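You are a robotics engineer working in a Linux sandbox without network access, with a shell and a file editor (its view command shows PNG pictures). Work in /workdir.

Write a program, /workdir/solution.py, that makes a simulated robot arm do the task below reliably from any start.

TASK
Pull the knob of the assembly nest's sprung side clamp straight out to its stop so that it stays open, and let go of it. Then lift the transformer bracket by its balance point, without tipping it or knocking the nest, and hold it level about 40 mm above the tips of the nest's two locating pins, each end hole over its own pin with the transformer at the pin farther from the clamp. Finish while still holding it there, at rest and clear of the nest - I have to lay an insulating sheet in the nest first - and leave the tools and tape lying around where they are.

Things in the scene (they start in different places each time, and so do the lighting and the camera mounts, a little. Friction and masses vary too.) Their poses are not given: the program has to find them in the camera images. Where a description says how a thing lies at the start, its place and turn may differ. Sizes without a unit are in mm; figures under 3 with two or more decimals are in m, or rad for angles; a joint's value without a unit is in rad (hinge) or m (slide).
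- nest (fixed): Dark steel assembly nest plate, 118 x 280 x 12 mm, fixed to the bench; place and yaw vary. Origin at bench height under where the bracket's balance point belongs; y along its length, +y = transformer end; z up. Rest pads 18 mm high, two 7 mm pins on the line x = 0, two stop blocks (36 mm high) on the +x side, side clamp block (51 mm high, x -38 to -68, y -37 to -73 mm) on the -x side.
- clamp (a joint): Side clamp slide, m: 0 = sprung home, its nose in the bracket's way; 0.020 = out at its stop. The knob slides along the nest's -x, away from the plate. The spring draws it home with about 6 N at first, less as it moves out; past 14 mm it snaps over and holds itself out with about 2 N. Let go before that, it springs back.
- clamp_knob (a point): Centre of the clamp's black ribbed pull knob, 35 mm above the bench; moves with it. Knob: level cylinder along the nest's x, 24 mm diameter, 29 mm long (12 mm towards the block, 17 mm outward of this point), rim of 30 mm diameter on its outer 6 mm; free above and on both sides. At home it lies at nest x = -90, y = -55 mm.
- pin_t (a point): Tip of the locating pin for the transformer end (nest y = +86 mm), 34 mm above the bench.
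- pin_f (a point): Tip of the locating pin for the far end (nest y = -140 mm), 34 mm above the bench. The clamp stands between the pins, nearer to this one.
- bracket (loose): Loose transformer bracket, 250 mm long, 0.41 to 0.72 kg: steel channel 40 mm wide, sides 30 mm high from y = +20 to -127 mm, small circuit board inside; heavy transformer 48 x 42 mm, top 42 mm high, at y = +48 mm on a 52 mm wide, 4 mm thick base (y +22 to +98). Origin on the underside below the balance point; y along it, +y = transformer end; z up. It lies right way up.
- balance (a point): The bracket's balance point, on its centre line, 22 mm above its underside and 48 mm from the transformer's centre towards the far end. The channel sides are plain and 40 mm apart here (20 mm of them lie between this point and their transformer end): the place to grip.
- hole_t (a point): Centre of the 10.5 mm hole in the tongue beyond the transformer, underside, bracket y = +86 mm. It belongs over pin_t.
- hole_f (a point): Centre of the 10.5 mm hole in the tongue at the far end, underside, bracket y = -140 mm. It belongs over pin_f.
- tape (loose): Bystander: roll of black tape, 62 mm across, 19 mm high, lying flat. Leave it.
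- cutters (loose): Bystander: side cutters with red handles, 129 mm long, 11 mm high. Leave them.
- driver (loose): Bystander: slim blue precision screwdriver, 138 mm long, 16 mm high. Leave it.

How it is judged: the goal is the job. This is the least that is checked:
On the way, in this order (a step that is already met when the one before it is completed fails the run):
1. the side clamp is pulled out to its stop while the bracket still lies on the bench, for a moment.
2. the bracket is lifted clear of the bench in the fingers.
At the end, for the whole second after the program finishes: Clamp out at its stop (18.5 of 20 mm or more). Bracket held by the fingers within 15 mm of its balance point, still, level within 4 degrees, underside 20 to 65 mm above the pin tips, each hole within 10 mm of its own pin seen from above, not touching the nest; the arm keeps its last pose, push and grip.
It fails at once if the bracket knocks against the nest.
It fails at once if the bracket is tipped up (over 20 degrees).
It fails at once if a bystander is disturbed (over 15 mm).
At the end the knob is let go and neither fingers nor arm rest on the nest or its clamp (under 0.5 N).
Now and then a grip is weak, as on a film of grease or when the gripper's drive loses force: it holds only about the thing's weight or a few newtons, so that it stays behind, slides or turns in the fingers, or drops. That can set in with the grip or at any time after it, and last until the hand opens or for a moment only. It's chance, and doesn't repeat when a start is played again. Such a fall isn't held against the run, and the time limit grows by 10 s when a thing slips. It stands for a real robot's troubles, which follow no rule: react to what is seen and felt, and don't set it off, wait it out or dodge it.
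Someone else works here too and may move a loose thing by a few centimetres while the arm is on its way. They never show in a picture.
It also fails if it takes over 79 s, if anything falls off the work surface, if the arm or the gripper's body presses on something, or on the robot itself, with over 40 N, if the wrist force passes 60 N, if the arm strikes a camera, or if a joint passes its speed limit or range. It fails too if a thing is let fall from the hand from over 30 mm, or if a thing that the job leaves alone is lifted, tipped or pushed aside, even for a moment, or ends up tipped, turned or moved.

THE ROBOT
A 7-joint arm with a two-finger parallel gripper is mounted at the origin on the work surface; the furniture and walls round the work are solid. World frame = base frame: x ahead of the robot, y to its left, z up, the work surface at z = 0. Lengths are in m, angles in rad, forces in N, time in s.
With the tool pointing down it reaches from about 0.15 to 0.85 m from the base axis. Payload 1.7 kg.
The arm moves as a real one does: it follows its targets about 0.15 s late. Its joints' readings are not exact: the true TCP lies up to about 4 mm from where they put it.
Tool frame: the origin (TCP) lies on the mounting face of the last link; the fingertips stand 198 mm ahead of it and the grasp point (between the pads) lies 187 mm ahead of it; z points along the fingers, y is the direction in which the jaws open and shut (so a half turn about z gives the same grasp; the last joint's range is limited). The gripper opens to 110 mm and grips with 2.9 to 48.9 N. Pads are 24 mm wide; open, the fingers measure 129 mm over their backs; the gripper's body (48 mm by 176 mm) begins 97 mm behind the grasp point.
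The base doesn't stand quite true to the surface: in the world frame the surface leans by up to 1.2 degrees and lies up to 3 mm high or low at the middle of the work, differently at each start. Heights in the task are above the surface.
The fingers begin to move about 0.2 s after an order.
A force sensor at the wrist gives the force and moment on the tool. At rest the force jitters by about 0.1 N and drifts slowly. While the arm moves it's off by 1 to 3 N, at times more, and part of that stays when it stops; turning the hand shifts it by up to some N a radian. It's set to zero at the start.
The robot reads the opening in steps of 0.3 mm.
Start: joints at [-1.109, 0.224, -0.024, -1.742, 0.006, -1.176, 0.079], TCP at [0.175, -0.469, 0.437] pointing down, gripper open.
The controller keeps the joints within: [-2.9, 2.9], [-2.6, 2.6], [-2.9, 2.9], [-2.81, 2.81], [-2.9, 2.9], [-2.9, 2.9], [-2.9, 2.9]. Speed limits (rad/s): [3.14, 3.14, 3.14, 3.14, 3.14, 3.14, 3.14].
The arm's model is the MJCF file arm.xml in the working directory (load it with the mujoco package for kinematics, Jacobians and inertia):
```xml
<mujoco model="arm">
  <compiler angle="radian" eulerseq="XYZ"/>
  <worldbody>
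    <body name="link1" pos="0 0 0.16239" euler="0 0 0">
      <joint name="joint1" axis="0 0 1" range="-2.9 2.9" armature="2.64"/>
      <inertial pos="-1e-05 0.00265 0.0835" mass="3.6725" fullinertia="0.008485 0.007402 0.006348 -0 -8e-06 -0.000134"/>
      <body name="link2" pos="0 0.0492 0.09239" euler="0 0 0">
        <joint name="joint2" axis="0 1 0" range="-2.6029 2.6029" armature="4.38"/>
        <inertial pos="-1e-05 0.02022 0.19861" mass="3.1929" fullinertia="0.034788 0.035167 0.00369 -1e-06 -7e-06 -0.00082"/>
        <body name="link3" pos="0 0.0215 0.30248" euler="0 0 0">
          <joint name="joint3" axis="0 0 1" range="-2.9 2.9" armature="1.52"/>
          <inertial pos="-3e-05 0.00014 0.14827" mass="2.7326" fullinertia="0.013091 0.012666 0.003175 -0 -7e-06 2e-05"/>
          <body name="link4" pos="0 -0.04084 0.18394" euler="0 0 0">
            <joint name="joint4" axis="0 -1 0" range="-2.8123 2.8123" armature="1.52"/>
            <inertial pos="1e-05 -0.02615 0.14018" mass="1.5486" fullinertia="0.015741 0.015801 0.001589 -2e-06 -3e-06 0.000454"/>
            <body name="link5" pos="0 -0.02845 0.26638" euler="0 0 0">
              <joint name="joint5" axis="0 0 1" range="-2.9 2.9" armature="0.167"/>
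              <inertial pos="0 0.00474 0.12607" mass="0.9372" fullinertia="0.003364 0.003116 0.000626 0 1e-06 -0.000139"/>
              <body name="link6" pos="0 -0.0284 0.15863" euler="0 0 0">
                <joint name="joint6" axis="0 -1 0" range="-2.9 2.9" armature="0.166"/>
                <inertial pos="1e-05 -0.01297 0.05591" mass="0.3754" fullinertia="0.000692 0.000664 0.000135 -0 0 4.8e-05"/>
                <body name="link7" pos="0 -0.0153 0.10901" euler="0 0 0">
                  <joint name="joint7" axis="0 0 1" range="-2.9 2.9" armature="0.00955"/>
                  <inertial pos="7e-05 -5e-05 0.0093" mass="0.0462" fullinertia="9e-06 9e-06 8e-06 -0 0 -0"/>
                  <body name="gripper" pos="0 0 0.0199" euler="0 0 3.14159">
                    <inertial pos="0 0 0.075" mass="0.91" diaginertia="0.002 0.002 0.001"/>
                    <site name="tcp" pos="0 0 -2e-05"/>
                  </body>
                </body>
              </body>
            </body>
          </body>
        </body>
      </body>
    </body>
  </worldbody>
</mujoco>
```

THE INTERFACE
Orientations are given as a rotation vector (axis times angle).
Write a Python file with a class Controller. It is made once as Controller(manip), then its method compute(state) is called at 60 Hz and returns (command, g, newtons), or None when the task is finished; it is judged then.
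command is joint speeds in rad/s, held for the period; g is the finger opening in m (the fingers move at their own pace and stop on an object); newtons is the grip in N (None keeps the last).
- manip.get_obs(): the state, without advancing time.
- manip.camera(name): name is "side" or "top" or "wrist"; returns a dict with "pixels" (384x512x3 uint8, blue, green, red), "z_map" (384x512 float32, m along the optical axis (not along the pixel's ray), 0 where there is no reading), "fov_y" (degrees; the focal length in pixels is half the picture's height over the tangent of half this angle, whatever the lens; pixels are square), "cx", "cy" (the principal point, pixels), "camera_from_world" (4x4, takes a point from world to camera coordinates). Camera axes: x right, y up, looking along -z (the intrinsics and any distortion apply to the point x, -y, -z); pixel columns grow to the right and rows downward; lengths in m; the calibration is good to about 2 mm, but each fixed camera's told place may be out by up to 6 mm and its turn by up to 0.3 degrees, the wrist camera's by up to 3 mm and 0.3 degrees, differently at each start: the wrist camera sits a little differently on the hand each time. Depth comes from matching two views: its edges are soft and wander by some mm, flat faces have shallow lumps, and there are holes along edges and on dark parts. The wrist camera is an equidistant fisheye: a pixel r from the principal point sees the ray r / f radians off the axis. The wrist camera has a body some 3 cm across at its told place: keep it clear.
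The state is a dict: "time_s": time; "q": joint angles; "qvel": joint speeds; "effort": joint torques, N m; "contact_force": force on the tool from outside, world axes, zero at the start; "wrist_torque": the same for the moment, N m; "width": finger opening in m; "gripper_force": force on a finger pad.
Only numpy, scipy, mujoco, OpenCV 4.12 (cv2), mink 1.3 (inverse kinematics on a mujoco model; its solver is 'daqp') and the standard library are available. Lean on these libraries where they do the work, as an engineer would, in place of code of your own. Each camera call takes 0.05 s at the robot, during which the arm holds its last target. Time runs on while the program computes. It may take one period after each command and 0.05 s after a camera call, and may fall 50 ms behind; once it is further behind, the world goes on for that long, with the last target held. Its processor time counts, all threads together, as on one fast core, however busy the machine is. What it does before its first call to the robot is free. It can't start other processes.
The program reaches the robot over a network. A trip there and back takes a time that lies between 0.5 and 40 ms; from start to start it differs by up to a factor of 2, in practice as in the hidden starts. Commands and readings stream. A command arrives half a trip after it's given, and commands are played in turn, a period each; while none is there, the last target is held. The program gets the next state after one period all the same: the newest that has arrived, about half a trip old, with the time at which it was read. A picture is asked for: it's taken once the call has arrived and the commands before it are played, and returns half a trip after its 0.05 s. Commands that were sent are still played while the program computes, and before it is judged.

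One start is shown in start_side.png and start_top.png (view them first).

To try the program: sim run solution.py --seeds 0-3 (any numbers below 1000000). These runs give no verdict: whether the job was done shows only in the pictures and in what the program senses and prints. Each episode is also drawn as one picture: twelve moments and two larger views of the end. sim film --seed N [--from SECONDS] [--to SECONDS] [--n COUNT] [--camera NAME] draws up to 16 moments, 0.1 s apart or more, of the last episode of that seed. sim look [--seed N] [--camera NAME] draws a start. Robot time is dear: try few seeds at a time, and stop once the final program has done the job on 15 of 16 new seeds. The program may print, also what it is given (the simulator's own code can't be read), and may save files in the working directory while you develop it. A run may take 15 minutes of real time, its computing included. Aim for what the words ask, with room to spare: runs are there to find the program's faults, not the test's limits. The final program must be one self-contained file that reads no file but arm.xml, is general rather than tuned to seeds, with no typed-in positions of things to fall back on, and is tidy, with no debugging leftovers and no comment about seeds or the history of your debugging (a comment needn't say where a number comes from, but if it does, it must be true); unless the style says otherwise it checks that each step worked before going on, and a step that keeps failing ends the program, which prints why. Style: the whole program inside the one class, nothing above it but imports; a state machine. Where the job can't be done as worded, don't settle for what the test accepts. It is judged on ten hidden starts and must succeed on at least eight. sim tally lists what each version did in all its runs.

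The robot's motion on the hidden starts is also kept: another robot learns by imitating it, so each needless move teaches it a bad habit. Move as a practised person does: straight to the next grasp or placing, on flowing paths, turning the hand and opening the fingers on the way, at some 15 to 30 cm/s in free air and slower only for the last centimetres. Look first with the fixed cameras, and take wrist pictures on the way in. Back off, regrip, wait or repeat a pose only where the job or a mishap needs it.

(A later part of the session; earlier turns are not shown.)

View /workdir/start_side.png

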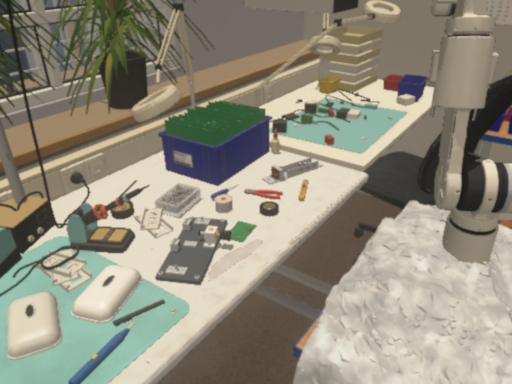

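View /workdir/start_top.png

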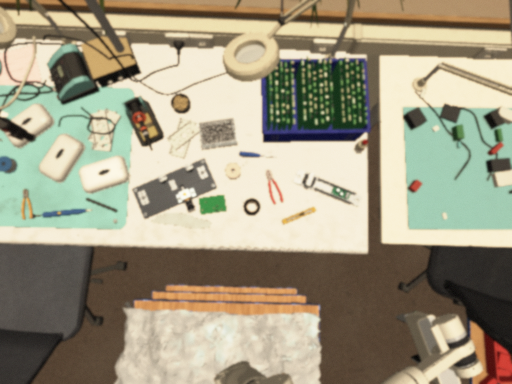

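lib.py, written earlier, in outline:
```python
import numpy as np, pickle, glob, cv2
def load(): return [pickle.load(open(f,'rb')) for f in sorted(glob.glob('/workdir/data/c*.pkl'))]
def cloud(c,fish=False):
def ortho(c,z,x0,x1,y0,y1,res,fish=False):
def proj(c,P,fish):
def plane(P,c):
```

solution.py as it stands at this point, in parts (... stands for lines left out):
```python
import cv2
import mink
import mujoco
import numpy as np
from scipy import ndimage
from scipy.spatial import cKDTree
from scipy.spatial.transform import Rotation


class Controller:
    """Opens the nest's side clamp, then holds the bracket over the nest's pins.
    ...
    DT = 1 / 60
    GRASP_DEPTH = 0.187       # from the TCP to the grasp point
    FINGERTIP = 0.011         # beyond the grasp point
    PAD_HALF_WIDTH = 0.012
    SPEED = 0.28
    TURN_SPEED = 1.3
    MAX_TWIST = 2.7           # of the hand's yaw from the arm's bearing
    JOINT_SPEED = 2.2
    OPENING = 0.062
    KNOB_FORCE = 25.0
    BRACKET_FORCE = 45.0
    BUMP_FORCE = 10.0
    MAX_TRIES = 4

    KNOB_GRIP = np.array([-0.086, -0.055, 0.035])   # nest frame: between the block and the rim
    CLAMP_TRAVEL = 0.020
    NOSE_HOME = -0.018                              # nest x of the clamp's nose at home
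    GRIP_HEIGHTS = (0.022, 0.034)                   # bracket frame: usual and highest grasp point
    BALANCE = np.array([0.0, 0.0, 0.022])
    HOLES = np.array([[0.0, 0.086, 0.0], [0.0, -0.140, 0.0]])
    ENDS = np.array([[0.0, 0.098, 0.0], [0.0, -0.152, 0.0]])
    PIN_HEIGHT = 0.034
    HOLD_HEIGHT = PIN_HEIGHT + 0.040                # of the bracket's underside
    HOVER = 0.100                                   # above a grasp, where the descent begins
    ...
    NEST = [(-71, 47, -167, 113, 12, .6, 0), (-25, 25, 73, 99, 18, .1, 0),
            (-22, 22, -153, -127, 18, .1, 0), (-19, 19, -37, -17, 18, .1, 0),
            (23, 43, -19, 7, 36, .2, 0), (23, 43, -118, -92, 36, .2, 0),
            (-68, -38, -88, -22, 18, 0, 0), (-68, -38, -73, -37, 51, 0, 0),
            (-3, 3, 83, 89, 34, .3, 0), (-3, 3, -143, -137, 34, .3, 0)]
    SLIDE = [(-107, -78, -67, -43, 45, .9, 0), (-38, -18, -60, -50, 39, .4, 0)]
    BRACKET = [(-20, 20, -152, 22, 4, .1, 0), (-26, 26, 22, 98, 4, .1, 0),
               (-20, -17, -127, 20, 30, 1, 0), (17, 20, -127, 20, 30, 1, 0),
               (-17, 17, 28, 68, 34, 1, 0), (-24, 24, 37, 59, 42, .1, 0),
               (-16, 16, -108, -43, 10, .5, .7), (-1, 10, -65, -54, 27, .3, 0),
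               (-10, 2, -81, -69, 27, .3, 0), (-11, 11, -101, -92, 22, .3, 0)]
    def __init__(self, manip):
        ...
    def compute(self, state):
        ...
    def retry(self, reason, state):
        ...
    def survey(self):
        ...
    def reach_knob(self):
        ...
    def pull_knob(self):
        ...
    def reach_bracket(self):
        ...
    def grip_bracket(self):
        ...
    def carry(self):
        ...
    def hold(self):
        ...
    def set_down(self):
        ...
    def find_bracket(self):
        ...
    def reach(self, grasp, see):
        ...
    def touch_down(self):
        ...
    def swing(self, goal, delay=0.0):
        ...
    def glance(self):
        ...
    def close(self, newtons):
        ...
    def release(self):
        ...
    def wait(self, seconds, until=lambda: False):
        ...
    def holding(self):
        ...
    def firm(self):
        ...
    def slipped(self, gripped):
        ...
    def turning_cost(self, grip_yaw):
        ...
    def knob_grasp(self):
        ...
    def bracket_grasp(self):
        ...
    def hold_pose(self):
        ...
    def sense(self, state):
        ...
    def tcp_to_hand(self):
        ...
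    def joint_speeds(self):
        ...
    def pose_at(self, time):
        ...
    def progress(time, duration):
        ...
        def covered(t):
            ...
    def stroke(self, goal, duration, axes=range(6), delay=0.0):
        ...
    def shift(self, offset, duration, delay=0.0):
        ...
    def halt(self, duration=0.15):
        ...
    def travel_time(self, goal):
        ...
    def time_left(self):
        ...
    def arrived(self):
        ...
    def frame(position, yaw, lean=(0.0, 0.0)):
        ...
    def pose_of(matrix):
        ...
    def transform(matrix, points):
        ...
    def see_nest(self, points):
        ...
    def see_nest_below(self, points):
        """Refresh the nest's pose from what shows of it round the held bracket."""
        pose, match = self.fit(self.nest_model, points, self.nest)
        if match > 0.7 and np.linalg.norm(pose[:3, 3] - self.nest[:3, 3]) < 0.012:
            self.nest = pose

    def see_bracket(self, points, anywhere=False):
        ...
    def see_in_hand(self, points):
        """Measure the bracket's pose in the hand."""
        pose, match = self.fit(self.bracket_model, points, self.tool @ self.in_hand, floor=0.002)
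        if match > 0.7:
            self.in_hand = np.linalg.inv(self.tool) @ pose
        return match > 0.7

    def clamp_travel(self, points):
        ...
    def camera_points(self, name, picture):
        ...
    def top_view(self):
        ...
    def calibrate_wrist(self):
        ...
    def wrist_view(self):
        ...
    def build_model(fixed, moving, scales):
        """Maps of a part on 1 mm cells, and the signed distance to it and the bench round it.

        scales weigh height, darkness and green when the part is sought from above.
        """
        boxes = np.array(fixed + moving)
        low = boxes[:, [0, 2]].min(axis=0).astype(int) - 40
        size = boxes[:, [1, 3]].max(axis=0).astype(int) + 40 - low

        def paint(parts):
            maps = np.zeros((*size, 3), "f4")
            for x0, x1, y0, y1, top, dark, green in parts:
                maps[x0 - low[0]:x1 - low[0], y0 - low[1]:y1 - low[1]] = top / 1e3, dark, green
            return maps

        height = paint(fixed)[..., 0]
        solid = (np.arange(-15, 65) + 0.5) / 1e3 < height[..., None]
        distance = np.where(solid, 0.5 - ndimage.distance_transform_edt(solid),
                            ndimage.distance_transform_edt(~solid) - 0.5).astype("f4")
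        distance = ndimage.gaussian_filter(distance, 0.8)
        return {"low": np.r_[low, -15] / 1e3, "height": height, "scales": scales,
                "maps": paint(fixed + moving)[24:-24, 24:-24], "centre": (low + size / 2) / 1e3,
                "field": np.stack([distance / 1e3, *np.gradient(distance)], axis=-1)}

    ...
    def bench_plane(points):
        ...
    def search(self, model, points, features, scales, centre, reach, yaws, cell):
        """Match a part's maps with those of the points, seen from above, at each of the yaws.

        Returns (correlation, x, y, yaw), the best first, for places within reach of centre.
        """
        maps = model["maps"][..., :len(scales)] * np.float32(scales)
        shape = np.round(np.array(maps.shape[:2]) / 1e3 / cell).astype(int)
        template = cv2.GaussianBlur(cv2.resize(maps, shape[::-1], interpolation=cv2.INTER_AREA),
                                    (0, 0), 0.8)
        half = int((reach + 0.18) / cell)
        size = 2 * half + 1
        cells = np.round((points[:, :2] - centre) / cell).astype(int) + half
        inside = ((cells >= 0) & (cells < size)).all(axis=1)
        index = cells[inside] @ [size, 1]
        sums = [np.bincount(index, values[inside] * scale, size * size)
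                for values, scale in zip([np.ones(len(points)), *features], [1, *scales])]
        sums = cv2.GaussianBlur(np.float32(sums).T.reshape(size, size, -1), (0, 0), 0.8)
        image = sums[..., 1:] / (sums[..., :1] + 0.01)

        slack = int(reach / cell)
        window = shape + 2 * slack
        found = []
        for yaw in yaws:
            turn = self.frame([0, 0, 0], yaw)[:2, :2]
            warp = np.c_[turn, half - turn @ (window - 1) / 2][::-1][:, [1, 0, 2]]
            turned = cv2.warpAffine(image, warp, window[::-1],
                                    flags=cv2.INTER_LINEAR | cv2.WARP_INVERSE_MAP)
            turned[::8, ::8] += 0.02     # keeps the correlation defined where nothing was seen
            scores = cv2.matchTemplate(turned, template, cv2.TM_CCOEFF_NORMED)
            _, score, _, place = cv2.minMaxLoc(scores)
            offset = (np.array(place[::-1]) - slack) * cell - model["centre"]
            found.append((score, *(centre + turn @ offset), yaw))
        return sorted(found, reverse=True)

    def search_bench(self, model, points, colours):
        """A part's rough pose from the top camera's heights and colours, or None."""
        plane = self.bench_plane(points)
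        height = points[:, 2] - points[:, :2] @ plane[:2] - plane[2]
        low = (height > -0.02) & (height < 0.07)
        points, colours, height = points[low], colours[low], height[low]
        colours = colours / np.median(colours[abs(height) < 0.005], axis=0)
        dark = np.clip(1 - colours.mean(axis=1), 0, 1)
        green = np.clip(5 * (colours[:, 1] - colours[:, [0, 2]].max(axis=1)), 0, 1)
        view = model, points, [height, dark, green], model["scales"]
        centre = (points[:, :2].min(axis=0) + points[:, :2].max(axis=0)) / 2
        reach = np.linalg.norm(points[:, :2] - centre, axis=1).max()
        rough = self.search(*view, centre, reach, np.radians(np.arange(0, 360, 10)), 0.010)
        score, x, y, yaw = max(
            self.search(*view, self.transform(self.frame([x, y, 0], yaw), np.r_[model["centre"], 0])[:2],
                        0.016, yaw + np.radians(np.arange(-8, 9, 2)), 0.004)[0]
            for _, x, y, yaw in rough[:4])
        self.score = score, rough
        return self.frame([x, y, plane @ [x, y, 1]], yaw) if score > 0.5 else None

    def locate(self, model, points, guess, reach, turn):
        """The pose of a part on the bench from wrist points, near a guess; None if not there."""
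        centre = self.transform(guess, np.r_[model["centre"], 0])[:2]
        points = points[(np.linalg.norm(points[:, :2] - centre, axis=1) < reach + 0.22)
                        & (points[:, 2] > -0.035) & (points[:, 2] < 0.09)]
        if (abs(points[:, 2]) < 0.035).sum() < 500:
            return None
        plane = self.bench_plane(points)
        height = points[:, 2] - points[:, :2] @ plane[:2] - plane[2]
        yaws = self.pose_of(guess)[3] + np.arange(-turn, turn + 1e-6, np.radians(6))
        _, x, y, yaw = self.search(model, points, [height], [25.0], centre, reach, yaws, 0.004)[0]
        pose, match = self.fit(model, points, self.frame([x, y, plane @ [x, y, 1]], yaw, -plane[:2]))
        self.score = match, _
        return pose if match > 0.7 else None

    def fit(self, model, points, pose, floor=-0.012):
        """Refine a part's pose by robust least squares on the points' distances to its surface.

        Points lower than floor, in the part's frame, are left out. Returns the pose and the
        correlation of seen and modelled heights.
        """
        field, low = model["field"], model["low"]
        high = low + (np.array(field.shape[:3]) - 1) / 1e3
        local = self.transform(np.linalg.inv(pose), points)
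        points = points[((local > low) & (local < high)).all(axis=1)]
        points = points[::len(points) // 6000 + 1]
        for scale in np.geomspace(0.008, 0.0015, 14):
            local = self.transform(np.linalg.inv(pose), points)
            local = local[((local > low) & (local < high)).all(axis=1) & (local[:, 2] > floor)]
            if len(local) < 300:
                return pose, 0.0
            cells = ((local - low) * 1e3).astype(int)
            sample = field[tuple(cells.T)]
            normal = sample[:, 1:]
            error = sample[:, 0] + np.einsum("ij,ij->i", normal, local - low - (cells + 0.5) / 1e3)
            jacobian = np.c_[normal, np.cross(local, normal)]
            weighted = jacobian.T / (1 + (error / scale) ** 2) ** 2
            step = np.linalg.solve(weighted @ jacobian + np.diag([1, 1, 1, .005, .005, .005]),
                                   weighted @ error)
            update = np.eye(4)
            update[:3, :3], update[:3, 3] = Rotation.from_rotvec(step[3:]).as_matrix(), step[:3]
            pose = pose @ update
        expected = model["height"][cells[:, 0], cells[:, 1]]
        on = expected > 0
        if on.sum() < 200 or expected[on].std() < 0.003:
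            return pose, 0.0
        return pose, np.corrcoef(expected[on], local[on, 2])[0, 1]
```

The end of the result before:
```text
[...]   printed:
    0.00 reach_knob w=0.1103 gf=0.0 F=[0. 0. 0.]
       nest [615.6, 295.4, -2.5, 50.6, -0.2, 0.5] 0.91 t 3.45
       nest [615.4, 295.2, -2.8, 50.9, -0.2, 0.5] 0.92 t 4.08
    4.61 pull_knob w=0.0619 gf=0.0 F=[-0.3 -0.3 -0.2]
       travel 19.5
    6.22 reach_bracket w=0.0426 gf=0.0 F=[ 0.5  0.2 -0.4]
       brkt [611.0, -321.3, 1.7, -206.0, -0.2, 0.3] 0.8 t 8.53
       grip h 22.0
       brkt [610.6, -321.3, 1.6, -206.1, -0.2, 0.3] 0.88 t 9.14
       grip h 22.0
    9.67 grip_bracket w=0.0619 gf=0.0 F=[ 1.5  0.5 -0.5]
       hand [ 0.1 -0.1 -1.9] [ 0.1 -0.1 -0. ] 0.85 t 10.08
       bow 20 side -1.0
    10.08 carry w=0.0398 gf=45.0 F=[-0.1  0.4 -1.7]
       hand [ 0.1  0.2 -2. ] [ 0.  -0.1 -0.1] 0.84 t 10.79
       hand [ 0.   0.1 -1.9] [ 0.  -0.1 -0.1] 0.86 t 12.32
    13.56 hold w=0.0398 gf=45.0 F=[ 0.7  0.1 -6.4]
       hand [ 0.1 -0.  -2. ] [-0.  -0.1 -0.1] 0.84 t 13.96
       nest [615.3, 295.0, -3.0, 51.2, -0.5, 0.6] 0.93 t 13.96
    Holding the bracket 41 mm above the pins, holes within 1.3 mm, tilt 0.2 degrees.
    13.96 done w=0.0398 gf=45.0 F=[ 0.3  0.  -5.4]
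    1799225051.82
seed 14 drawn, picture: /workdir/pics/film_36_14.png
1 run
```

```bash
cd /workdir; cat > inj.sh <<'E'
# name seed state delay mode
cat solution.py tail.txt > inj_$1.py
cat >> inj_$1.py <<X
_Dev = Controller
class Controller(_Dev):
    _t0=None; _over=False
    def compute(s, st):
        r=super().compute(st)
        if len(s._log)%60==0 and s._t0 is not None: s._save()
        if r is None: return r
        if s._t0 is None and s.state=='$3': s._t0=st['time_s']
        if s._t0 is not None and not s._over and st['time_s']>s._t0+$4:
            if r[1]>0.05: s._over=True
            elif '$5'=='weak': r=(r[0],r[1],2.9)
            elif '$5'=='drop':
                if st['time_s']<s._t0+$4+.2: r=(r[0],.05,r[2])
        return r
X
sim run inj_$1.py --seeds $2-$2 > inj_$1.txt 2>&1; cat inj_$1.txt
E
sh inj.sh a 20 carry 1.3 weak; sh inj.sh b 21 carry 1.2 drop;  sh inj.sh c 22 pull_knob 0.5 weak
```

```text
seed 20: ran (21.72 s, 0.35 s of it while the program computed)
  peaks (forces smoothed over 0.04 s; joint_speed as a share of its limit): {'wrist_N': 8.62, 'joint_speed': 0.24}; upsets: ['bracket was moved 26 mm at 7.8 s']
  printed:
    0.00 reach_knob w=0.1103 gf=0.0 F=[0. 0. 0.]
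       nest [597.3, 274.3, -4.8, 35.4, -0.2, 0.9] 0.9 t 3.25
       nest [597.6, 273.7, -4.7, 35.4, -0.2, 1.0] 0.92 t 3.87
    4.38 pull_knob w=0.0619 gf=0.0 F=[-0.2 -0.9 -0.3]
       travel 19.4
    5.98 reach_bracket w=0.0440 gf=0.0 F=[-0.5 -0.5  0.2]
       brkt [585.2, -318.6, 3.2, -29.9, -0.2, 0.8] 0.89 t 8.36
       grip h 22.0
       brkt [585.2, -318.0, 2.8, -29.3, -0.2, 0.8] 0.95 t 8.96
       grip h 22.0
    9.47 grip_bracket w=0.0619 gf=0.0 F=[-0.2 -1.1 -0. ]
       hand [ 0.6 -0.2 -0.8] [ 0.2  0.  -0.4] 0.96 t 9.88
       bow 0 side 1.0
    9.88 carry w=0.0398 gf=39.3 F=[ 0.3 -0.2  5.9]
       hand [ 0.4  0.2 -0.8] [0.1 0.  0.5] 0.95 t 10.57
    11.2 s: the grip on the bracket gave way; going to set_down.
       bow 0 side 1.0
    11.22 set_down w=0.0400 gf=2.8 F=[-0.3 -0.8 -3.6]
       brkt [583.1, -155.0, 0.9, -18.1, -0.2, 0.9] 0.67 t 12.08
       grip h 22.0
    12.08 find_bracket w=0.0585 gf=0.0 F=[-0.3 -0.7  0.1]
       brkt [584.3, -157.9, 1.0, -18.3, -0.3, 0.9] 0.72 t 13.25
       grip h 27.6
    13.25 reach_bracket w=0.0619 gf=0.0 F=[-0.1 -0.8  0.7]
       brkt [588.4, -158.1, 1.1, -13.7, -0.3, 0.9] 0.69 t 14.2
       grip h 27.6
    14.2 s: not seen (bracket); going to find_bracket.
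       brkt [581.7, -156.8, 1.0, -17.2, -0.2, 0.9] 0.67 t 14.2
       grip h 27.6
    14.20 find_bracket w=0.0619 gf=0.0 F=[-0.  -1.3  0.2]
       brkt [582.1, -158.3, 1.1, -17.7, -0.2, 0.9] 0.71 t 15.41
       grip h 29.0
    15.41 reach_bracket w=0.0619 gf=0.0 F=[ 0.5 -0.2  0.7]
    16.73 grip_bracket w=0.0619 gf=0.0 F=[-0.2 -0.2 -0.6]
       hand [-4.4 -0.6  4.4] [-0.6  2.2  1.9] 0.97 t 17.12
       bow 0 side 1.0
    17.12 carry w=0.0403 gf=44.4 F=[-2.5 -0.3  4.6]
       hand [-4.4 -0.4  4.3] [-1.   2.2  1.7] 0.97 t 17.85
       hand [-4.4 -0.3  4.3] [-1.   2.2  2.2] 0.97 t 18.7
    19.92 hold w=0.0403 gf=44.2 F=[ 0.7 -0.1 -5. ]
       hand [-4.5 -0.6  4.3] [-1.   2.2  1.5] 0.97 t 20.33
       nest [598.0, 273.3, -4.3, 35.1, -0.5, 1.2] 0.86 t 20.33
    Holding the bracket 40 mm above the pins, holes within 1.1 mm, tilt 0.3 degrees.
    20.33 done w=0.0403 gf=44.2 F=[ 0.2 -0.6 -5.1]
    1799225091.68
seed 20 drawn, picture: /workdir/pics/film_37_20.png
1 run
seed 21: ran (29.55 s, 1.16 s of it while the program computed)
  peaks (forces smoothed over 0.04 s; joint_speed as a share of its limit): {'wrist_N': 8.85, 'joint_speed': 0.27}
  printed:
    0.00 reach_knob w=0.1103 gf=0.0 F=[0. 0. 0.]
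       nest [589.0, 276.1, -3.7, 33.0, 1.2, 0.9] 0.89 t 3.34
       nest [588.9, 276.2, -3.3, 33.0, 1.2, 0.9] 0.91 t 3.96
    4.47 pull_knob w=0.0619 gf=0.0 F=[ 0.4 -0.9 -0.5]
       travel 19.9
    6.07 reach_bracket w=0.0440 gf=0.0 F=[-0.4  0.   0.1]
       brkt [679.4, -183.9, -0.4, -49.7, 1.2, 0.7] 0.85 t 7.98
       grip h 22.0
       brkt [678.9, -183.8, -0.8, -49.7, 1.2, 0.6] 0.94 t 8.6
       grip h 22.0
    9.10 grip_bracket w=0.0619 gf=0.0 F=[ 0.2 -1.1 -0.5]
       hand [-0.2  0.  -1.1] [0.2 0.1 0.2] 0.97 t 9.5
       bow 0 side 1.0
    9.50 carry w=0.0398 gf=40.7 F=[-1.6  0.1  0.9]
       hand [-0.3  0.3 -1.2] [-0.1  0.   0.7] 0.96 t 10.2
    10.9 s: the grip on the bracket gave way; going to set_down.
       bow 0 side 1.0
    10.94 set_down w=0.0403 gf=0.0 F=[-2.1 -0.1 -0.7]
       brkt [654.4, -32.1, -1.5, -26.9, 1.2, 0.7] 0.13 t 11.36
       grip h 22.0
    11.36 find_bracket w=0.0585 gf=0.0 F=[ 0.2  0.2 -0. ]
       brkt [658.4, -42.3, -1.7, -27.0, 1.2, 0.7] 0.23 t 12.66
       grip h 22.0
    12.66 reach_bracket w=0.0619 gf=0.0 F=[-0.5 -0.3  0. ]
       brkt [586.8, -631.9, 6.3, 55.6, 1.1, 1.0] 0.12 t 14.91
       grip h 22.0
       brkt [588.0, -629.7, 5.8, 56.8, 1.0, 0.9] 0.22 t 15.51
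       grip h 22.0
    15.5 s: not seen (bracket); going to find_bracket.
       brkt [619.0, -639.4, 5.3, -42.0, 1.0, 1.1] 0.69 t 15.51
       grip h 22.0
    15.51 find_bracket w=0.0619 gf=0.0 F=[-0.4  0.1  0.8]
       brkt [618.6, -639.1, 5.1, -42.6, 1.0, 1.0] 0.63 t 16.71
       grip h 22.0
    16.71 reach_bracket w=0.0619 gf=0.0 F=[ 0.  -0.4  0.4]
       brkt [652.0, -44.7, -1.6, -26.3, 1.2, 0.6] 0.09 t 19.04
       grip h 22.0
       brkt [653.9, -37.1, -1.5, -26.5, 1.2, 0.7] 0.36 t 19.66
       grip h 22.0
    19.7 s: not seen (bracket); going to find_bracket.
       brkt [657.5, -38.6, -1.6, -24.8, 1.2, 0.7] 0.25 t 19.66
       grip h 22.0
    19.66 find_bracket w=0.0619 gf=0.0 F=[ 0.2 -0.9  1.1]
       brkt [651.5, -37.9, -1.5, -24.8, 1.2, 0.7] 0.33 t 20.88
       grip h 22.0
    20.88 reach_bracket w=0.0619 gf=0.0 F=[-0.1 -0.4  0.2]
       brkt [586.0, -632.8, 6.3, 56.5, 1.1, 1.0] 0.09 t 23.26
       grip h 22.0
       brkt [587.8, -629.3, 5.8, 57.4, 1.0, 0.9] 0.2 t 23.88
       grip h 22.0
    23.9 s: not seen (bracket); going to find_bracket.
       brkt [617.8, -639.7, 5.3, -43.1, 1.0, 1.1] 0.65 t 23.88
       grip h 22.0
    23.88 find_bracket w=0.0619 gf=0.0 F=[-0.2  0.   0.2]
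       brkt [619.9, -638.4, 5.1, -42.9, 1.0, 1.1] 0.68 t 25.17
       grip h 22.0
    25.17 reach_bracket w=0.0619 gf=0.0 F=[0.2 0.1 0.3]
       brkt [651.8, -44.7, -1.6, -26.1, 1.2, 0.6] 0.02 t 27.56
       grip h 22.0
       brkt [654.8, -35.8, -1.6, -26.9, 1.2, 0.7] 0.34 t 28.18
       grip h 22.0
    Giving up in reach_bracket: not seen (bracket), 4 times.
    28.18 failed w=0.0619 gf=0.0 F=[ 1.1  0.9 -0.6]
    1799225131.76
seed 21 drawn, picture: /workdir/pics/film_38_21.png
1 run
seed 22: ran (14.88 s, 0.41 s of it while the program computed)
  peaks (forces smoothed over 0.04 s; joint_speed as a share of its limit): {'wrist_N': 8.15, 'joint_speed': 0.61}
  printed:
    0.00 reach_knob w=0.1103 gf=0.0 F=[0. 0. 0.]
       nest [585.5, 296.7, -6.9, 30.6, 0.6, 0.6] 0.89 t 3.37
       nest [585.8, 296.4, -6.9, 30.5, 0.6, 0.5] 0.93 t 3.98
    4.50 pull_knob w=0.0619 gf=0.0 F=[-0.5  0.5 -0.5]
       travel 19.6
    6.10 reach_bracket w=0.0440 gf=0.0 F=[-0.3 -0.1  0.1]
       brkt [670.4, -257.2, -4.7, -190.4, 0.7, 0.3] 0.83 t 8.37
       grip h 22.0
       brkt [669.5, -257.3, -4.8, -190.6, 0.7, 0.2] 0.88 t 8.97
       grip h 22.0
    9.48 grip_bracket w=0.0619 gf=0.0 F=[1.5 0.5 0.2]
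       hand [-0.3  0.4 -1.1] [-0.2 -0.1 -0.3] 0.86 t 9.88
       bow 0 side -1.0
    9.88 carry w=0.0398 gf=39.2 F=[-3.   2.   7.5]
       hand [-0.2  0.3 -1.1] [ 0.  -0.1 -0.2] 0.86 t 10.58
       hand [-0.3  0.4 -1.1] [ 0.1 -0.1 -0.2] 0.85 t 11.9
    13.12 hold w=0.0398 gf=45.0 F=[-0.7  0.6 -7.9]
       hand [-0.4  0.  -1.1] [ 0.  -0.1 -0.1] 0.85 t 13.52
       nest [584.7, 295.7, -6.9, 30.7, 0.7, 0.8] 0.93 t 13.52
    Holding the bracket 41 mm above the pins, holes within 1.4 mm, tilt 0.4 degrees.
    13.52 done w=0.0398 gf=45.0 F=[-0.1 -0.3 -6.8]
    1799225183.36
seed 22 drawn, picture: /workdir/pics/film_39_22.png
1 run
```

```bash
cd /workdir; python - <<'E'
import pickle,glob,numpy as np,cv2
from lib import *
rows=[]
for n,ts in (('091.68',(12.08,13.25,14.2,20.33)),('131.76',(11.36,12.66,19.04,19.66))):
  p,L=pickle.load(open(glob.glob(f'data/r*{n}.pkl')[0],'rb'))
  sel=[[x for x in p if x['name']=='wrist' and abs(x['st']['time_s']-t)<.01][0]['c'] for t in ts]
  rows.append(np.hstack([c['pixels'] for c in sel]))
  rows.append(np.hstack([cv2.applyColorMap(np.clip((cloud(c,True)[...,2]+.01)/.09*255,0,255).astype('u1'),cv2.COLORMAP_TURBO) for c in sel]))
cv2.imwrite('b.png',np.vstack(rows))
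E
```

View /workdir/b.png

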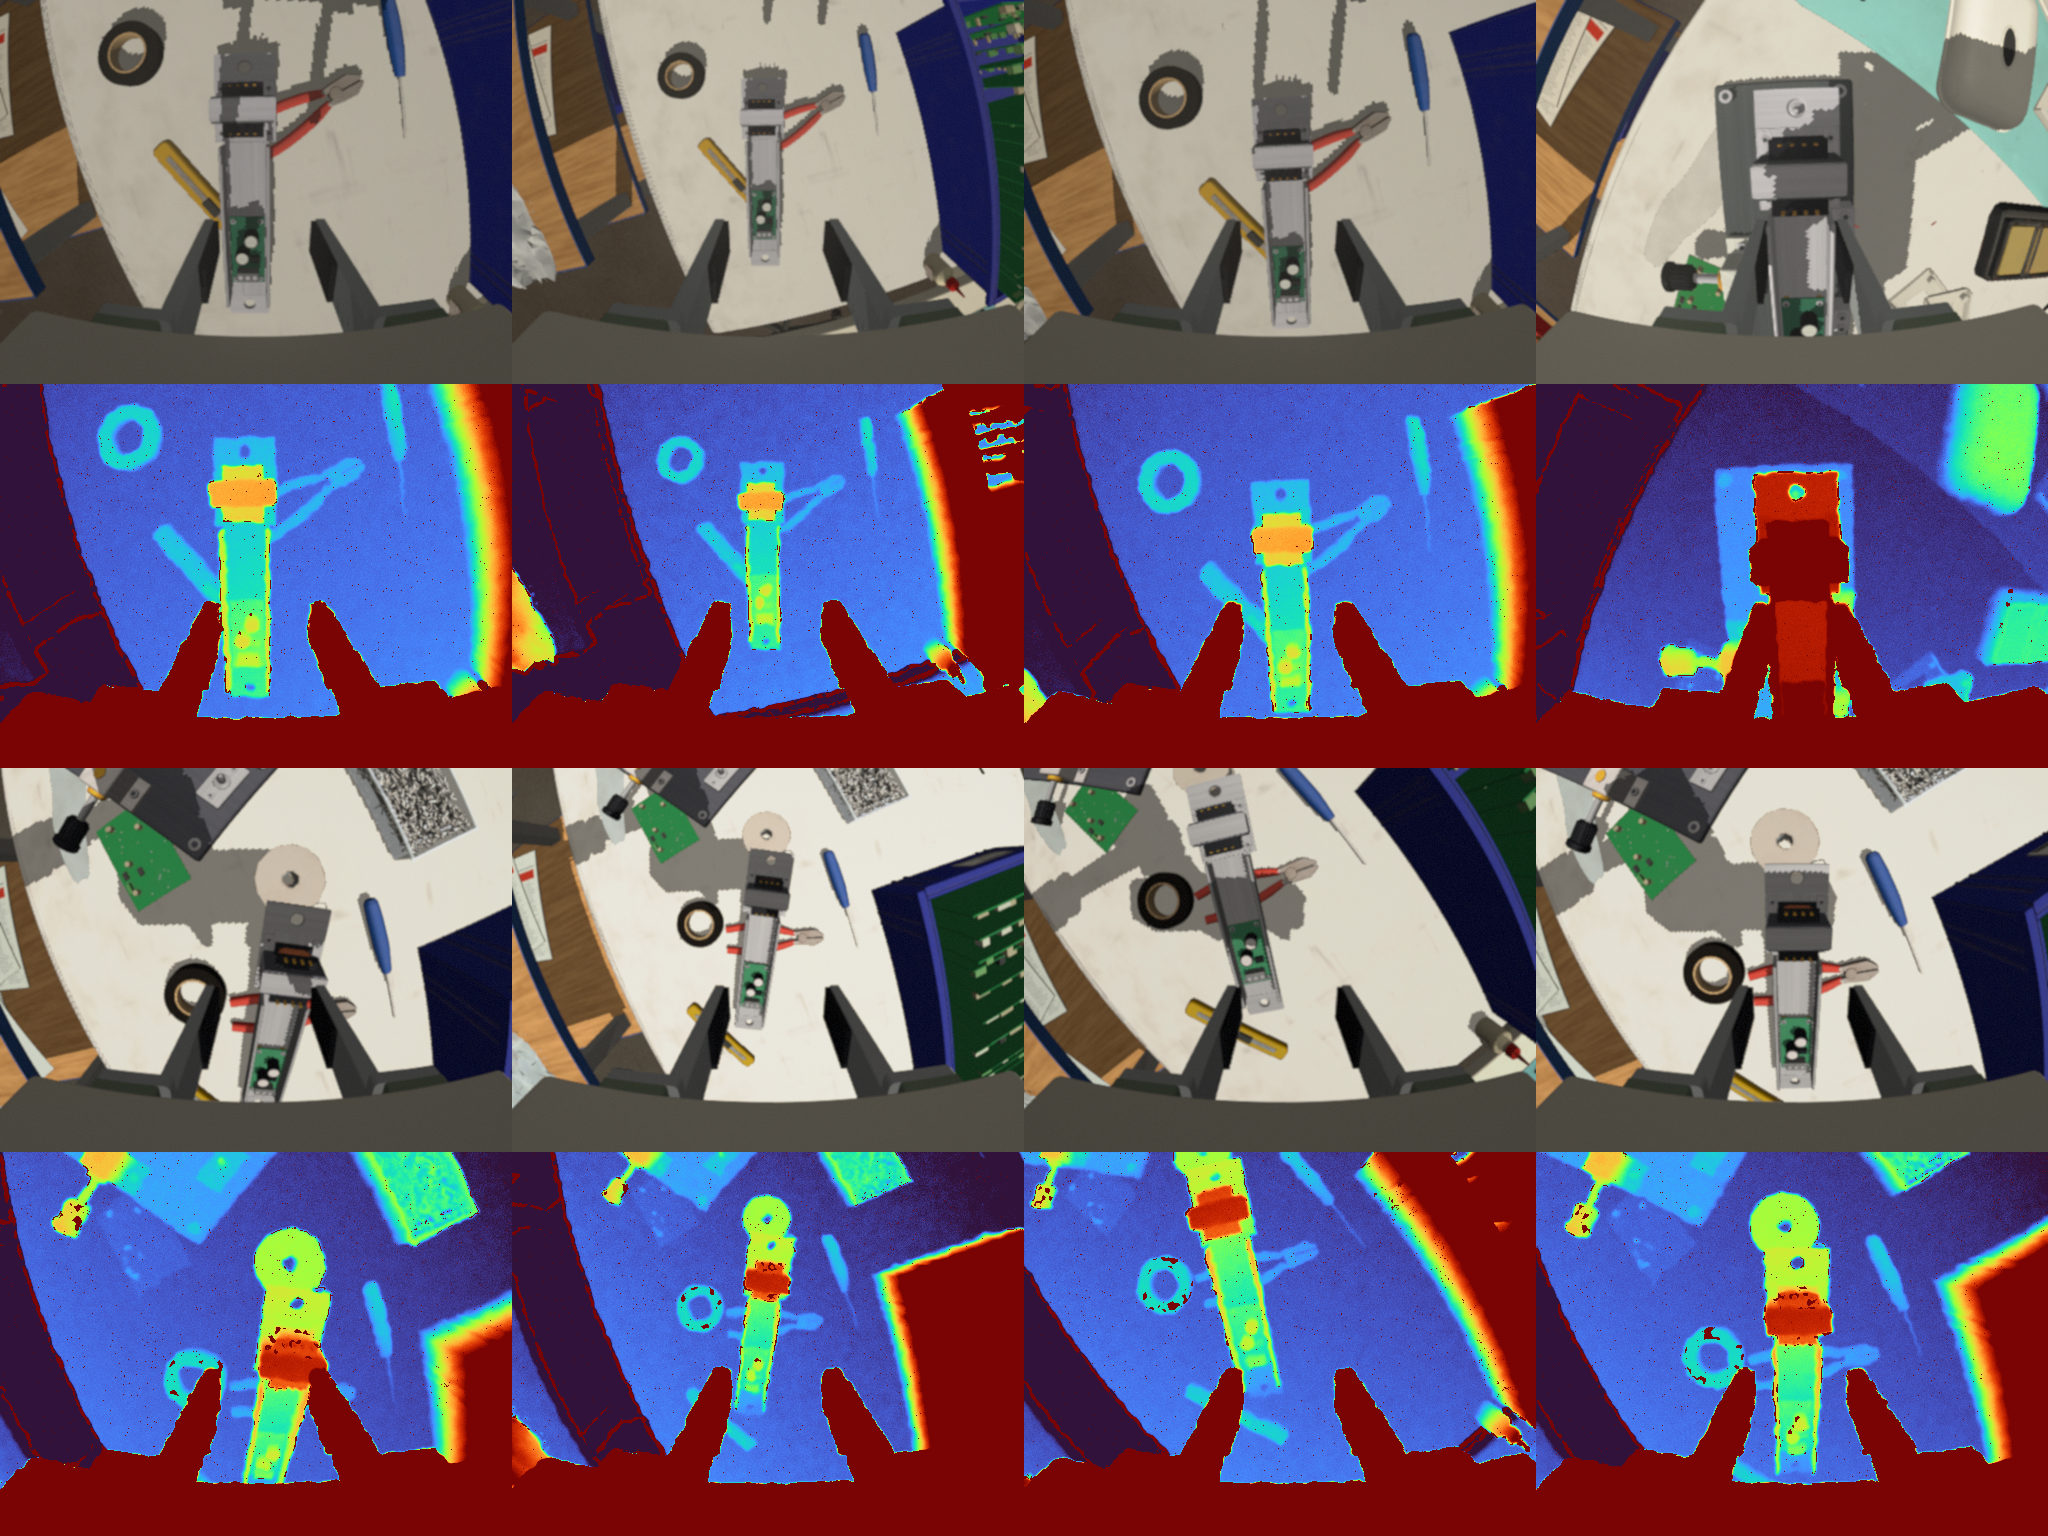

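```bash
cd /workdir; python - <<'E'
s=open('solution.py').read()
def R(a,b):
    global s
    assert a in s,a
    s=s.replace(a,b)
def between(a,b,new):
    global s
    i=s.index(a); j=s.index(b,i); s=s[:i]+new+s[j:]
between("    def locate(","    def fit(",'''    def locate(self, model, points, guess, reach, turn):
        """The pose of a part from wrist points, within reach and turn of a guess, or None."""
        centre = self.transform(guess, model["centre"])[:2]
        points = points[(np.linalg.norm(points[:, :2] - centre, axis=1) < reach + 0.22)
                        & (points[:, 2] > -0.035) & (points[:, 2] < 0.12)]
        if (points[:, 2] < 0.035).sum() < 500:
            return None
        plane = self.bench_plane(points)
        height = points[:, 2] - points[:, :2] @ plane[:2] - plane[2]
        yaws = self.pose_of(guess)[3] + np.arange(-turn, turn + 1e-6, np.radians(6))
        found = self.search(model, points, [height], [25.0], centre, reach, yaws, 0.004)
        fits = []
        for _, x, y, yaw in found[:6 if turn > 1 else 1]:
            flat = self.frame([x, y, plane @ [x, y, 1]], yaw, -plane[:2])
            fits.append(self.fit(model, points, flat))
            if fits[-1][1] < self.SURE_MATCH and model is self.bracket_model:
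                fits.append(self.fit(model, points, self.prop_up(model, points, flat), aloft=True))
            pose, match = max(fits, key=lambda fit: fit[1])
            if match > self.SURE_MATCH:
                break
        return pose if match > self.MIN_MATCH else None

    def prop_up(self, model, points, pose):
        """Raise and pitch a flat pose to the points, for a part that has come to rest on things."""
        local = self.transform(np.linalg.inv(pose), points)
        cells = ((local - model["low"]) * 1e3).astype(int)[:, :2]
        expected = model["height"][tuple(np.clip(cells, 0, np.array(model["height"].shape) - 1).T)]
        on = (expected > 0) & (abs(local[:, 0]) < 0.012)
        if on.sum() < 50:
            return pose
        some = slice(None, None, on.sum() // 300 + 1)
        slope, rise = stats.siegelslopes((local[:, 2] - expected)[on][some], local[on, 1][some])
        return pose @ self.frame([0, 0, rise], 0.0, (0.0, -np.arctan(slope)))

''')
R("from scipy import ndimage","from scipy import ndimage, stats")
R("    MAX_TRIES = 4\n","    MAX_TRIES = 4\n    MIN_MATCH, SURE_MATCH = 0.6, 0.75\n")
R('"centre": (low + size / 2) / 1e3,','"centre": np.r_[low + size / 2, 0] / 1e3,')
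R('np.r_[model["centre"], 0])[:2],\n                        0.016','model["centre"])[:2],\n                        0.016')
R('* cell - model["centre"]','* cell - model["centre"][:2]')
R("pose, floor=-0.012):","pose, aloft=False):")
R("floor=0.002)","aloft=True)")
R("        field, low = model","        floor = 0.002 if aloft else -0.012\n        field, low = model")
R("""        Points lower than floor, in the part's frame, are left out. Returns the pose and the
        correlation of seen and modelled heights.
""","""        The bench round the part counts too, unless the part is aloft. Returns the pose and a match:
        the share of points on the surface times the correlation of seen and modelled heights.
""")
R("        return pose, np.corrcoef(expected[on], local[on, 2])[0, 1]","        self.dbg=(np.corrcoef(expected[on], local[on, 2])[0, 1], np.mean(abs(error[on]) < 0.002), on.sum())\n        return pose, np.mean(abs(error[on]) < 0.002) * np.corrcoef(expected[on], local[on, 2])[0, 1]")
R("match > 0.7","match > self.MIN_MATCH")
R("        self.score = score, rough\n","")
R("if score > 0.5 else","if score > 0.75 else")
open('solution.py','w').write(s)
E
cat > off3.py <<'E'
from lib import *
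import solution,time,sys
np.set_printoptions(suppress=True,linewidth=200);cv2.setNumThreads(1)
class M:
    def camera(s,n): return s.c
class K(solution.Controller):
    def fit(s,*a,**k):
        s.dbg=(0,0,0); T,m=super().fit(*a,**k); s.o.append((round(m,2),'A' if k else 'g',*np.round(s.dbg,2).tolist())); return T,m
m=M(); C=K(m)
f=lambda T: (C.pose_of(T)*[1e3,1e3,1e3,57.3,57.3,57.3]).round(1)
for n in sys.argv[1:]:
  p,L=pickle.load(open(glob.glob(f'data/r*{n}.pkl')[0],'rb')); C.rays={}; print(n)
  for x in p:
    m.c=x['c']; C.sense(x['st']); C.o=[]; t=time.process_time()
    if x['state']=='survey':
        if x['name']=='top': v=C.top_view(); C.nest=C.search_bench(C.nest_model,*v); C.bracket=C.search_bench(C.bracket_model,*v)
        else: C.calibrate_wrist()
        continue
    if x['name']=='top': T=C.search_bench(C.bracket_model,*C.top_view()); print('top',T is not None and f(T)); continue
    P=C.wrist_view(); st=x['state']
    if st=='reach_knob': ok=C.see_nest(P); T=C.nest
    elif st in('reach_bracket','find_bracket'): ok=C.see_bracket(P,st=='find_bracket'); T=C.bracket
    elif st=='pull_knob': continue
    else:
        if st=='grip_bracket': C.in_hand=np.linalg.inv(C.tool)@C.bracket
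        ok=C.see_in_hand(P); T=C.bracket=C.tool@C.in_hand
        if st=='hold': C.see_nest_below(P)
    print(round(x['st']['time_s'],2),st,ok,f(T),round(C.grip_height*1e3),round(time.process_time()-t,3),str(C.o).replace('np.float64',''))
E
OMP_NUM_THREADS=1 OPENBLAS_NUM_THREADS=1 python off3.py 091.68 131.76 183.36 051.82 854.95
```

```text
091.68
3.25 reach_knob True [597.3 274.3  -4.8  35.4  -0.2   0.9] 22 0.036 [((0.85), 'g', 0.9, 0.95, 2631.0)]
3.87 reach_knob True [597.6 273.7  -4.7  35.4  -0.2   1. ] 22 0.032 [((0.88), 'g', 0.92, 0.95, 2743.0)]
8.36 reach_bracket True [ 585.2 -318.6    3.2  -29.9   -0.2    0.8] 22 0.031 [((0.82), 'g', 0.89, 0.92, 1593.0)]
8.96 reach_bracket True [ 585.2 -318.     2.8  -29.3   -0.2    0.8] 22 0.031 [((0.91), 'g', 0.95, 0.96, 1635.0)]
9.88 grip_bracket True [ 586.  -318.     2.9  -29.7   -0.     0.7] 22 0.014 [((0.94), 'A', 0.96, 0.97, 1956.0)]
10.57 carry True [ 585.1 -317.5   40.7  -28.8   -0.1    0.8] 22 0.016 [((0.93), 'A', 0.95, 0.98, 3849.0)]
12.08 find_bracket True [ 583.8 -164.1   13.5  -15.4   -0.5    3.3] 22 0.072 [((0.12), 'g', 0.67, 0.17, 1474.0), ((0.91), 'A', 0.95, 0.96, 1992.0)]
13.25 find_bracket True [ 582.6 -164.8   13.5  -15.4   -0.1    2.9] 22 0.07 [((0.13), 'g', 0.72, 0.18, 1511.0), ((0.84), 'A', 0.92, 0.91, 1486.0)]
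14.2 reach_bracket True [ 583.6 -164.6   13.6  -15.1   -0.3    3. ] 22 0.055 [((0.12), 'g', 0.69, 0.17, 1650.0), ((0.9), 'A', 0.95, 0.95, 1621.0)]
14.2 find_bracket True [ 583.2 -164.3   13.6  -14.7   -0.6    3.1] 22 0.077 [((0.12), 'g', 0.67, 0.18, 1731.0), ((0.92), 'A', 0.96, 0.96, 1738.0)]
15.41 find_bracket True [ 581.9 -164.9   13.6  -15.    -0.4    3.1] 22 0.068 [((0.13), 'g', 0.71, 0.19, 1449.0), ((0.87), 'A', 0.94, 0.93, 1432.0)]
17.12 grip_bracket True [ 582.3 -163.5   13.5  -15.6   -0.2    3.1] 22 0.018 [((0.96), 'A', 0.97, 0.98, 1921.0)]
17.85 carry True [ 581.  -163.4   47.   -16.    -0.5    3.3] 22 0.018 [((0.95), 'A', 0.97, 0.98, 3766.0)]
18.7 carry True [587.3 -20.9  79.7   1.3  -0.8   2.7] 22 0.018 [((0.95), 'A', 0.97, 0.98, 3735.0)]
20.33 hold True [598.1 274.6  69.7  34.8  -0.2   1. ] 22 0.04 [((0.95), 'A', 0.97, 0.98, 3740.0), ((0.81), 'g', 0.86, 0.94, 1044.0)]
131.76
3.34 reach_knob True [589.  276.1  -3.7  33.    1.2   0.9] 22 0.031 [((0.85), 'g', 0.89, 0.96, 2323.0)]
3.96 reach_knob True [588.9 276.2  -3.3  33.    1.2   0.9] 22 0.04 [((0.87), 'g', 0.91, 0.95, 2733.0)]
7.98 reach_bracket True [ 679.4 -183.9   -0.4  -49.7    1.2    0.7] 22 0.035 [((0.8), 'g', 0.85, 0.94, 1432.0)]
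8.6 reach_bracket True [ 678.9 -183.8   -0.8  -49.7    1.2    0.6] 22 0.033 [((0.89), 'g', 0.94, 0.94, 1682.0)]
9.5 grip_bracket True [ 679.5 -183.7   -0.6  -49.6    1.2    0.6] 22 0.016 [((0.95), 'A', 0.97, 0.98, 1542.0)]
10.2 carry True [ 678.3 -184.1   38.3  -49.1    1.2    0.7] 22 0.019 [((0.94), 'A', 0.96, 0.98, 3766.0)]
11.36 find_bracket True [647.7 -50.4  23.3 -26.3  -1.6  -8.3] 22 0.071 [((0.03), 'g', 0.13, 0.25, 2028.0), ((0.83), 'A', 0.88, 0.95, 2155.0)]
12.66 find_bracket True [648.2 -50.4  23.2 -26.3  -2.8  -7.5] 22 0.069 [((0.05), 'g', 0.23, 0.22, 1143.0), ((0.88), 'A', 0.92, 0.95, 1394.0)]
top False
14.91 reach_bracket False [648.2 -50.4  23.2 -26.3  -2.8  -7.5] 22 0.031 [((-0.0), 'g', -0.02, 0.11, 669.0), (0.0, 'A', 0, 0, 0)]
15.51 reach_bracket False [648.2 -50.4  23.2 -26.3  -2.8  -7.5] 22 0.017 [(0.0, 'g', 0, 0, 0), (0.0, 'A', 0, 0, 0)]
15.51 find_bracket False [648.2 -50.4  23.2 -26.3  -2.8  -7.5] 22 0.239 [((0.13), 'g', 0.69, 0.19, 1307.0), ((0.5), 'A', 0.8, 0.63, 475.0), ((0.12), 'g', 0.66, 0.18, 1249.0), (0.0, 'A', 0, 0, 0), ((0.12), 'g', 0.63, 0.19, 1313.0), (0.0, 'A', 0, 0, 0), ((0.13), 'g', 0.71, 0.19, 1307.0), ((0.47), 'A', 0.78, 0.61, 365.0), ((0.11), 'g', 0.73, 0.15, 1317.0), (0.0, 'A', 0, 0, 0), ((0.14), 'g', 0.7, 0.2, 1447.0), ((0.51), 'A', 0.77, 0.67, 1083.0)]
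16.71 find_bracket False [648.2 -50.4  23.2 -26.3  -2.8  -7.5] 22 0.258 [((0.13), 'g', 0.63, 0.21, 1445.0), ((0.49), 'A', 0.72, 0.69, 660.0), ((0.13), 'g', 0.63, 0.21, 1458.0), ((0.51), 'A', 0.75, 0.69, 611.0), ((0.12), 'g', 0.65, 0.18, 1457.0), (0.0, 'A', 0, 0, 0), ((0.14), 'g', 0.7, 0.19, 1464.0), ((0.53), 'A', 0.82, 0.65, 544.0), ((0.13), 'g', 0.64, 0.19, 1270.0), ((0.5), 'A', 0.78, 0.65, 545.0), ((0.11), 'g', 0.72, 0.15, 1458.0), (0.0, 'A', 0, 0, 0)]
top [651.8 -43.6   4.6 -26.    0.    0. ]
19.04 reach_bracket True [647.6 -50.   23.1 -26.3  -3.3  -7.2] 22 0.051 [((0.01), 'g', 0.04, 0.21, 1452.0), ((0.86), 'A', 0.91, 0.95, 2453.0)]
19.66 reach_bracket True [647.6 -50.2  23.2 -26.   -2.5  -7.8] 22 0.049 [((0.05), 'g', 0.25, 0.22, 1346.0), ((0.91), 'A', 0.94, 0.97, 2429.0)]
19.66 find_bracket True [647.4 -50.   23.3 -25.8  -2.2  -8. ] 22 0.076 [((0.05), 'g', 0.25, 0.22, 1405.0), ((0.89), 'A', 0.92, 0.97, 2635.0)]
20.88 find_bracket True [647.5 -50.3  23.4 -25.9  -2.2  -7.5] 22 0.072 [((0.07), 'g', 0.33, 0.21, 1246.0), ((0.89), 'A', 0.93, 0.95, 1365.0)]
top False
23.26 reach_bracket False [647.5 -50.3  23.4 -25.9  -2.2  -7.5] 22 0.036 [((0.15), 'g', 0.37, 0.4, 713.0), (0.0, 'A', 0, 0, 0)]
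23.88 reach_bracket False [647.5 -50.3  23.4 -25.9  -2.2  -7.5] 22 0.016 [(0.0, 'g', 0, 0, 0), (0.0, 'A', 0, 0, 0)]
23.88 find_bracket False [647.5 -50.3  23.4 -25.9  -2.2  -7.5] 22 0.253 [((0.13), 'g', 0.65, 0.2, 1320.0), ((0.51), 'A', 0.78, 0.65, 405.0), ((0.12), 'g', 0.66, 0.19, 1261.0), ((0.52), 'A', 0.75, 0.69, 976.0), ((0.12), 'g', 0.69, 0.17, 1323.0), (0.0, 'A', 0, 0, 0), ((0.14), 'g', 0.68, 0.2, 1322.0), ((0.48), 'A', 0.86, 0.55, 329.0), ((0.11), 'g', 0.71, 0.16, 1325.0), (0.0, 'A', 0, 0, 0), ((0.12), 'g', 0.6, 0.2, 1297.0), ((0.53), 'A', 0.74, 0.71, 1171.0)]
25.17 find_bracket False [647.5 -50.3  23.4 -25.9  -2.2  -7.5] 22 0.249 [((0.13), 'g', 0.68, 0.19, 1445.0), ((0.47), 'A', 0.8, 0.59, 490.0), ((0.14), 'g', 0.68, 0.21, 1454.0), ((0.53), 'A', 0.8, 0.66, 625.0), ((0.11), 'g', 0.65, 0.17, 1456.0), (0.0, 'A', 0, 0, 0), ((0.14), 'g', 0.72, 0.2, 1459.0), ((0.55), 'A', 0.79, 0.69, 773.0), ((0.1), 'g', 0.71, 0.14, 1464.0), (0.0, 'A', 0, 0, 0), ((0.11), 'g', 0.71, 0.16, 1469.0), ((0.51), 'A', 0.78, 0.65, 541.0)]
top [652.1 -44.1   4.7 -26.    0.    0. ]
27.56 reach_bracket True [647.5 -50.   23.1 -26.2  -3.3  -7.2] 22 0.042 [((0.03), 'g', 0.14, 0.19, 1437.0), ((0.87), 'A', 0.91, 0.95, 2432.0)]
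28.18 reach_bracket True [647.9 -50.3  23.2 -26.4  -2.3  -7.9] 22 0.049 [((0.06), 'g', 0.27, 0.23, 1347.0), ((0.91), 'A', 0.93, 0.97, 2417.0)]
183.36
3.37 reach_knob True [585.5 296.7  -6.9  30.6   0.6   0.6] 22 0.029 [((0.84), 'g', 0.89, 0.95, 2788.0)]
3.98 reach_knob True [585.8 296.4  -6.9  30.5   0.6   0.5] 22 0.03 [((0.88), 'g', 0.93, 0.95, 2732.0)]
8.37 reach_bracket True [ 670.7 -257.3   -4.4 -190.1    1.3    0.2] 22 0.045 [((0.74), 'g', 0.83, 0.89, 1423.0), ((0.76), 'A', 0.82, 0.92, 1368.0)]
8.97 reach_bracket True [ 669.2 -257.4   -4.8 -190.9    0.7    0.2] 22 0.03 [((0.83), 'g', 0.88, 0.94, 1336.0)]
9.88 grip_bracket True [ 669.5 -257.8   -4.7 -190.8    0.6    0.2] 22 0.014 [((0.84), 'A', 0.87, 0.97, 2014.0)]
10.58 carry True [ 668.8 -257.3   34.3 -191.     0.8    0.1] 22 0.018 [((0.83), 'A', 0.86, 0.97, 4900.0)]
11.9 carry True [630.3   5.6  79.1 102.7   0.5   0.3] 22 0.017 [((0.82), 'A', 0.85, 0.97, 4939.0)]
13.52 hold True [586.7 296.3  67.9  30.5   0.6   0.5] 22 0.032 [((0.82), 'A', 0.85, 0.97, 4918.0), ((0.86), 'g', 0.93, 0.92, 1519.0)]
051.82
3.45 reach_knob True [615.6 295.4  -2.5  50.6  -0.2   0.5] 22 0.028 [((0.86), 'g', 0.91, 0.95, 2184.0)]
4.08 reach_knob True [615.4 295.2  -2.8  50.9  -0.2   0.5] 22 0.031 [((0.87), 'g', 0.92, 0.95, 2703.0)]
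8.53 reach_bracket True [ 610.9 -321.2    1.8 -206.     0.4    0. ] 22 0.043 [((0.71), 'g', 0.8, 0.89, 1523.0), ((0.71), 'A', 0.79, 0.91, 1476.0)]
9.14 reach_bracket True [ 610.6 -321.3    1.6 -206.2   -0.2    0.3] 22 0.031 [((0.85), 'g', 0.9, 0.95, 1834.0)]
10.08 grip_bracket True [ 611.5 -321.7    1.1 -206.1   -0.4    0.3] 22 0.015 [((0.82), 'A', 0.85, 0.97, 2054.0)]
10.79 carry True [ 610.6 -321.1   39.5 -206.2   -0.2    0.2] 22 0.018 [((0.82), 'A', 0.84, 0.97, 4995.0)]
12.32 carry True [594.1   2.9  82.9  99.6  -0.3   0.3] 22 0.019 [((0.83), 'A', 0.86, 0.97, 4934.0)]
13.96 hold True [615.7 295.1  72.1  50.9  -0.3   0.5] 22 0.034 [((0.82), 'A', 0.84, 0.97, 4957.0), ((0.85), 'g', 0.93, 0.92, 1495.0)]
854.95
3.2 reach_knob True [530.4 271.9   0.5  13.5   0.2  -0.8] 22 0.027 [((0.85), 'g', 0.9, 0.94, 3029.0)]
3.82 reach_knob True [530.7 271.4   0.5  13.4   0.2  -0.7] 22 0.029 [((0.88), 'g', 0.92, 0.95, 2737.0)]
8.47 reach_bracket True [ 578.  -345.    -9.1 -109.6    0.3   -1.1] 22 0.028 [((0.75), 'g', 0.81, 0.94, 1449.0)]
9.07 reach_bracket True [ 577.5 -344.7   -8.8 -109.2    0.3   -1.2] 22 0.029 [((0.89), 'g', 0.95, 0.94, 1684.0)]
9.98 grip_bracket True [ 578.1 -345.    -8.8 -109.3    0.3   -1. ] 22 0.014 [((0.95), 'A', 0.97, 0.98, 1992.0)]
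11.4 find_bracket True [ 577.6 -343.7   -8.8 -109.2    0.3   -1.1] 22 0.05 [((0.91), 'g', 0.95, 0.96, 1961.0)]
11.75 reach_bracket True [ 577.6 -343.8   -8.8 -109.     0.3   -1.2] 22 0.03 [((0.89), 'g', 0.94, 0.95, 1944.0)]
12.35 reach_bracket True [ 577.3 -343.8   -8.8 -109.4    0.3   -1.1] 22 0.026 [((0.88), 'g', 0.94, 0.94, 1659.0)]
13.26 grip_bracket True [ 578.1 -344.1   -8.7 -109.4    0.3   -1.3] 22 0.014 [((0.94), 'A', 0.96, 0.98, 2026.0)]
13.96 carry True [ 577.6 -343.4   36.  -109.2    0.4   -1.3] 22 0.015 [((0.95), 'A', 0.97, 0.98, 3890.0)]
15.46 carry True [553.9 -25.9  85.3 -46.    0.4  -1. ] 22 0.017 [((0.94), 'A', 0.97, 0.98, 3869.0)]
17.09 hold True [531.  269.6  74.8  14.1   0.1  -0.7] 22 0.03 [((0.94), 'A', 0.96, 0.98, 3881.0), ((0.84), 'g', 0.9, 0.93, 1486.0)]
```

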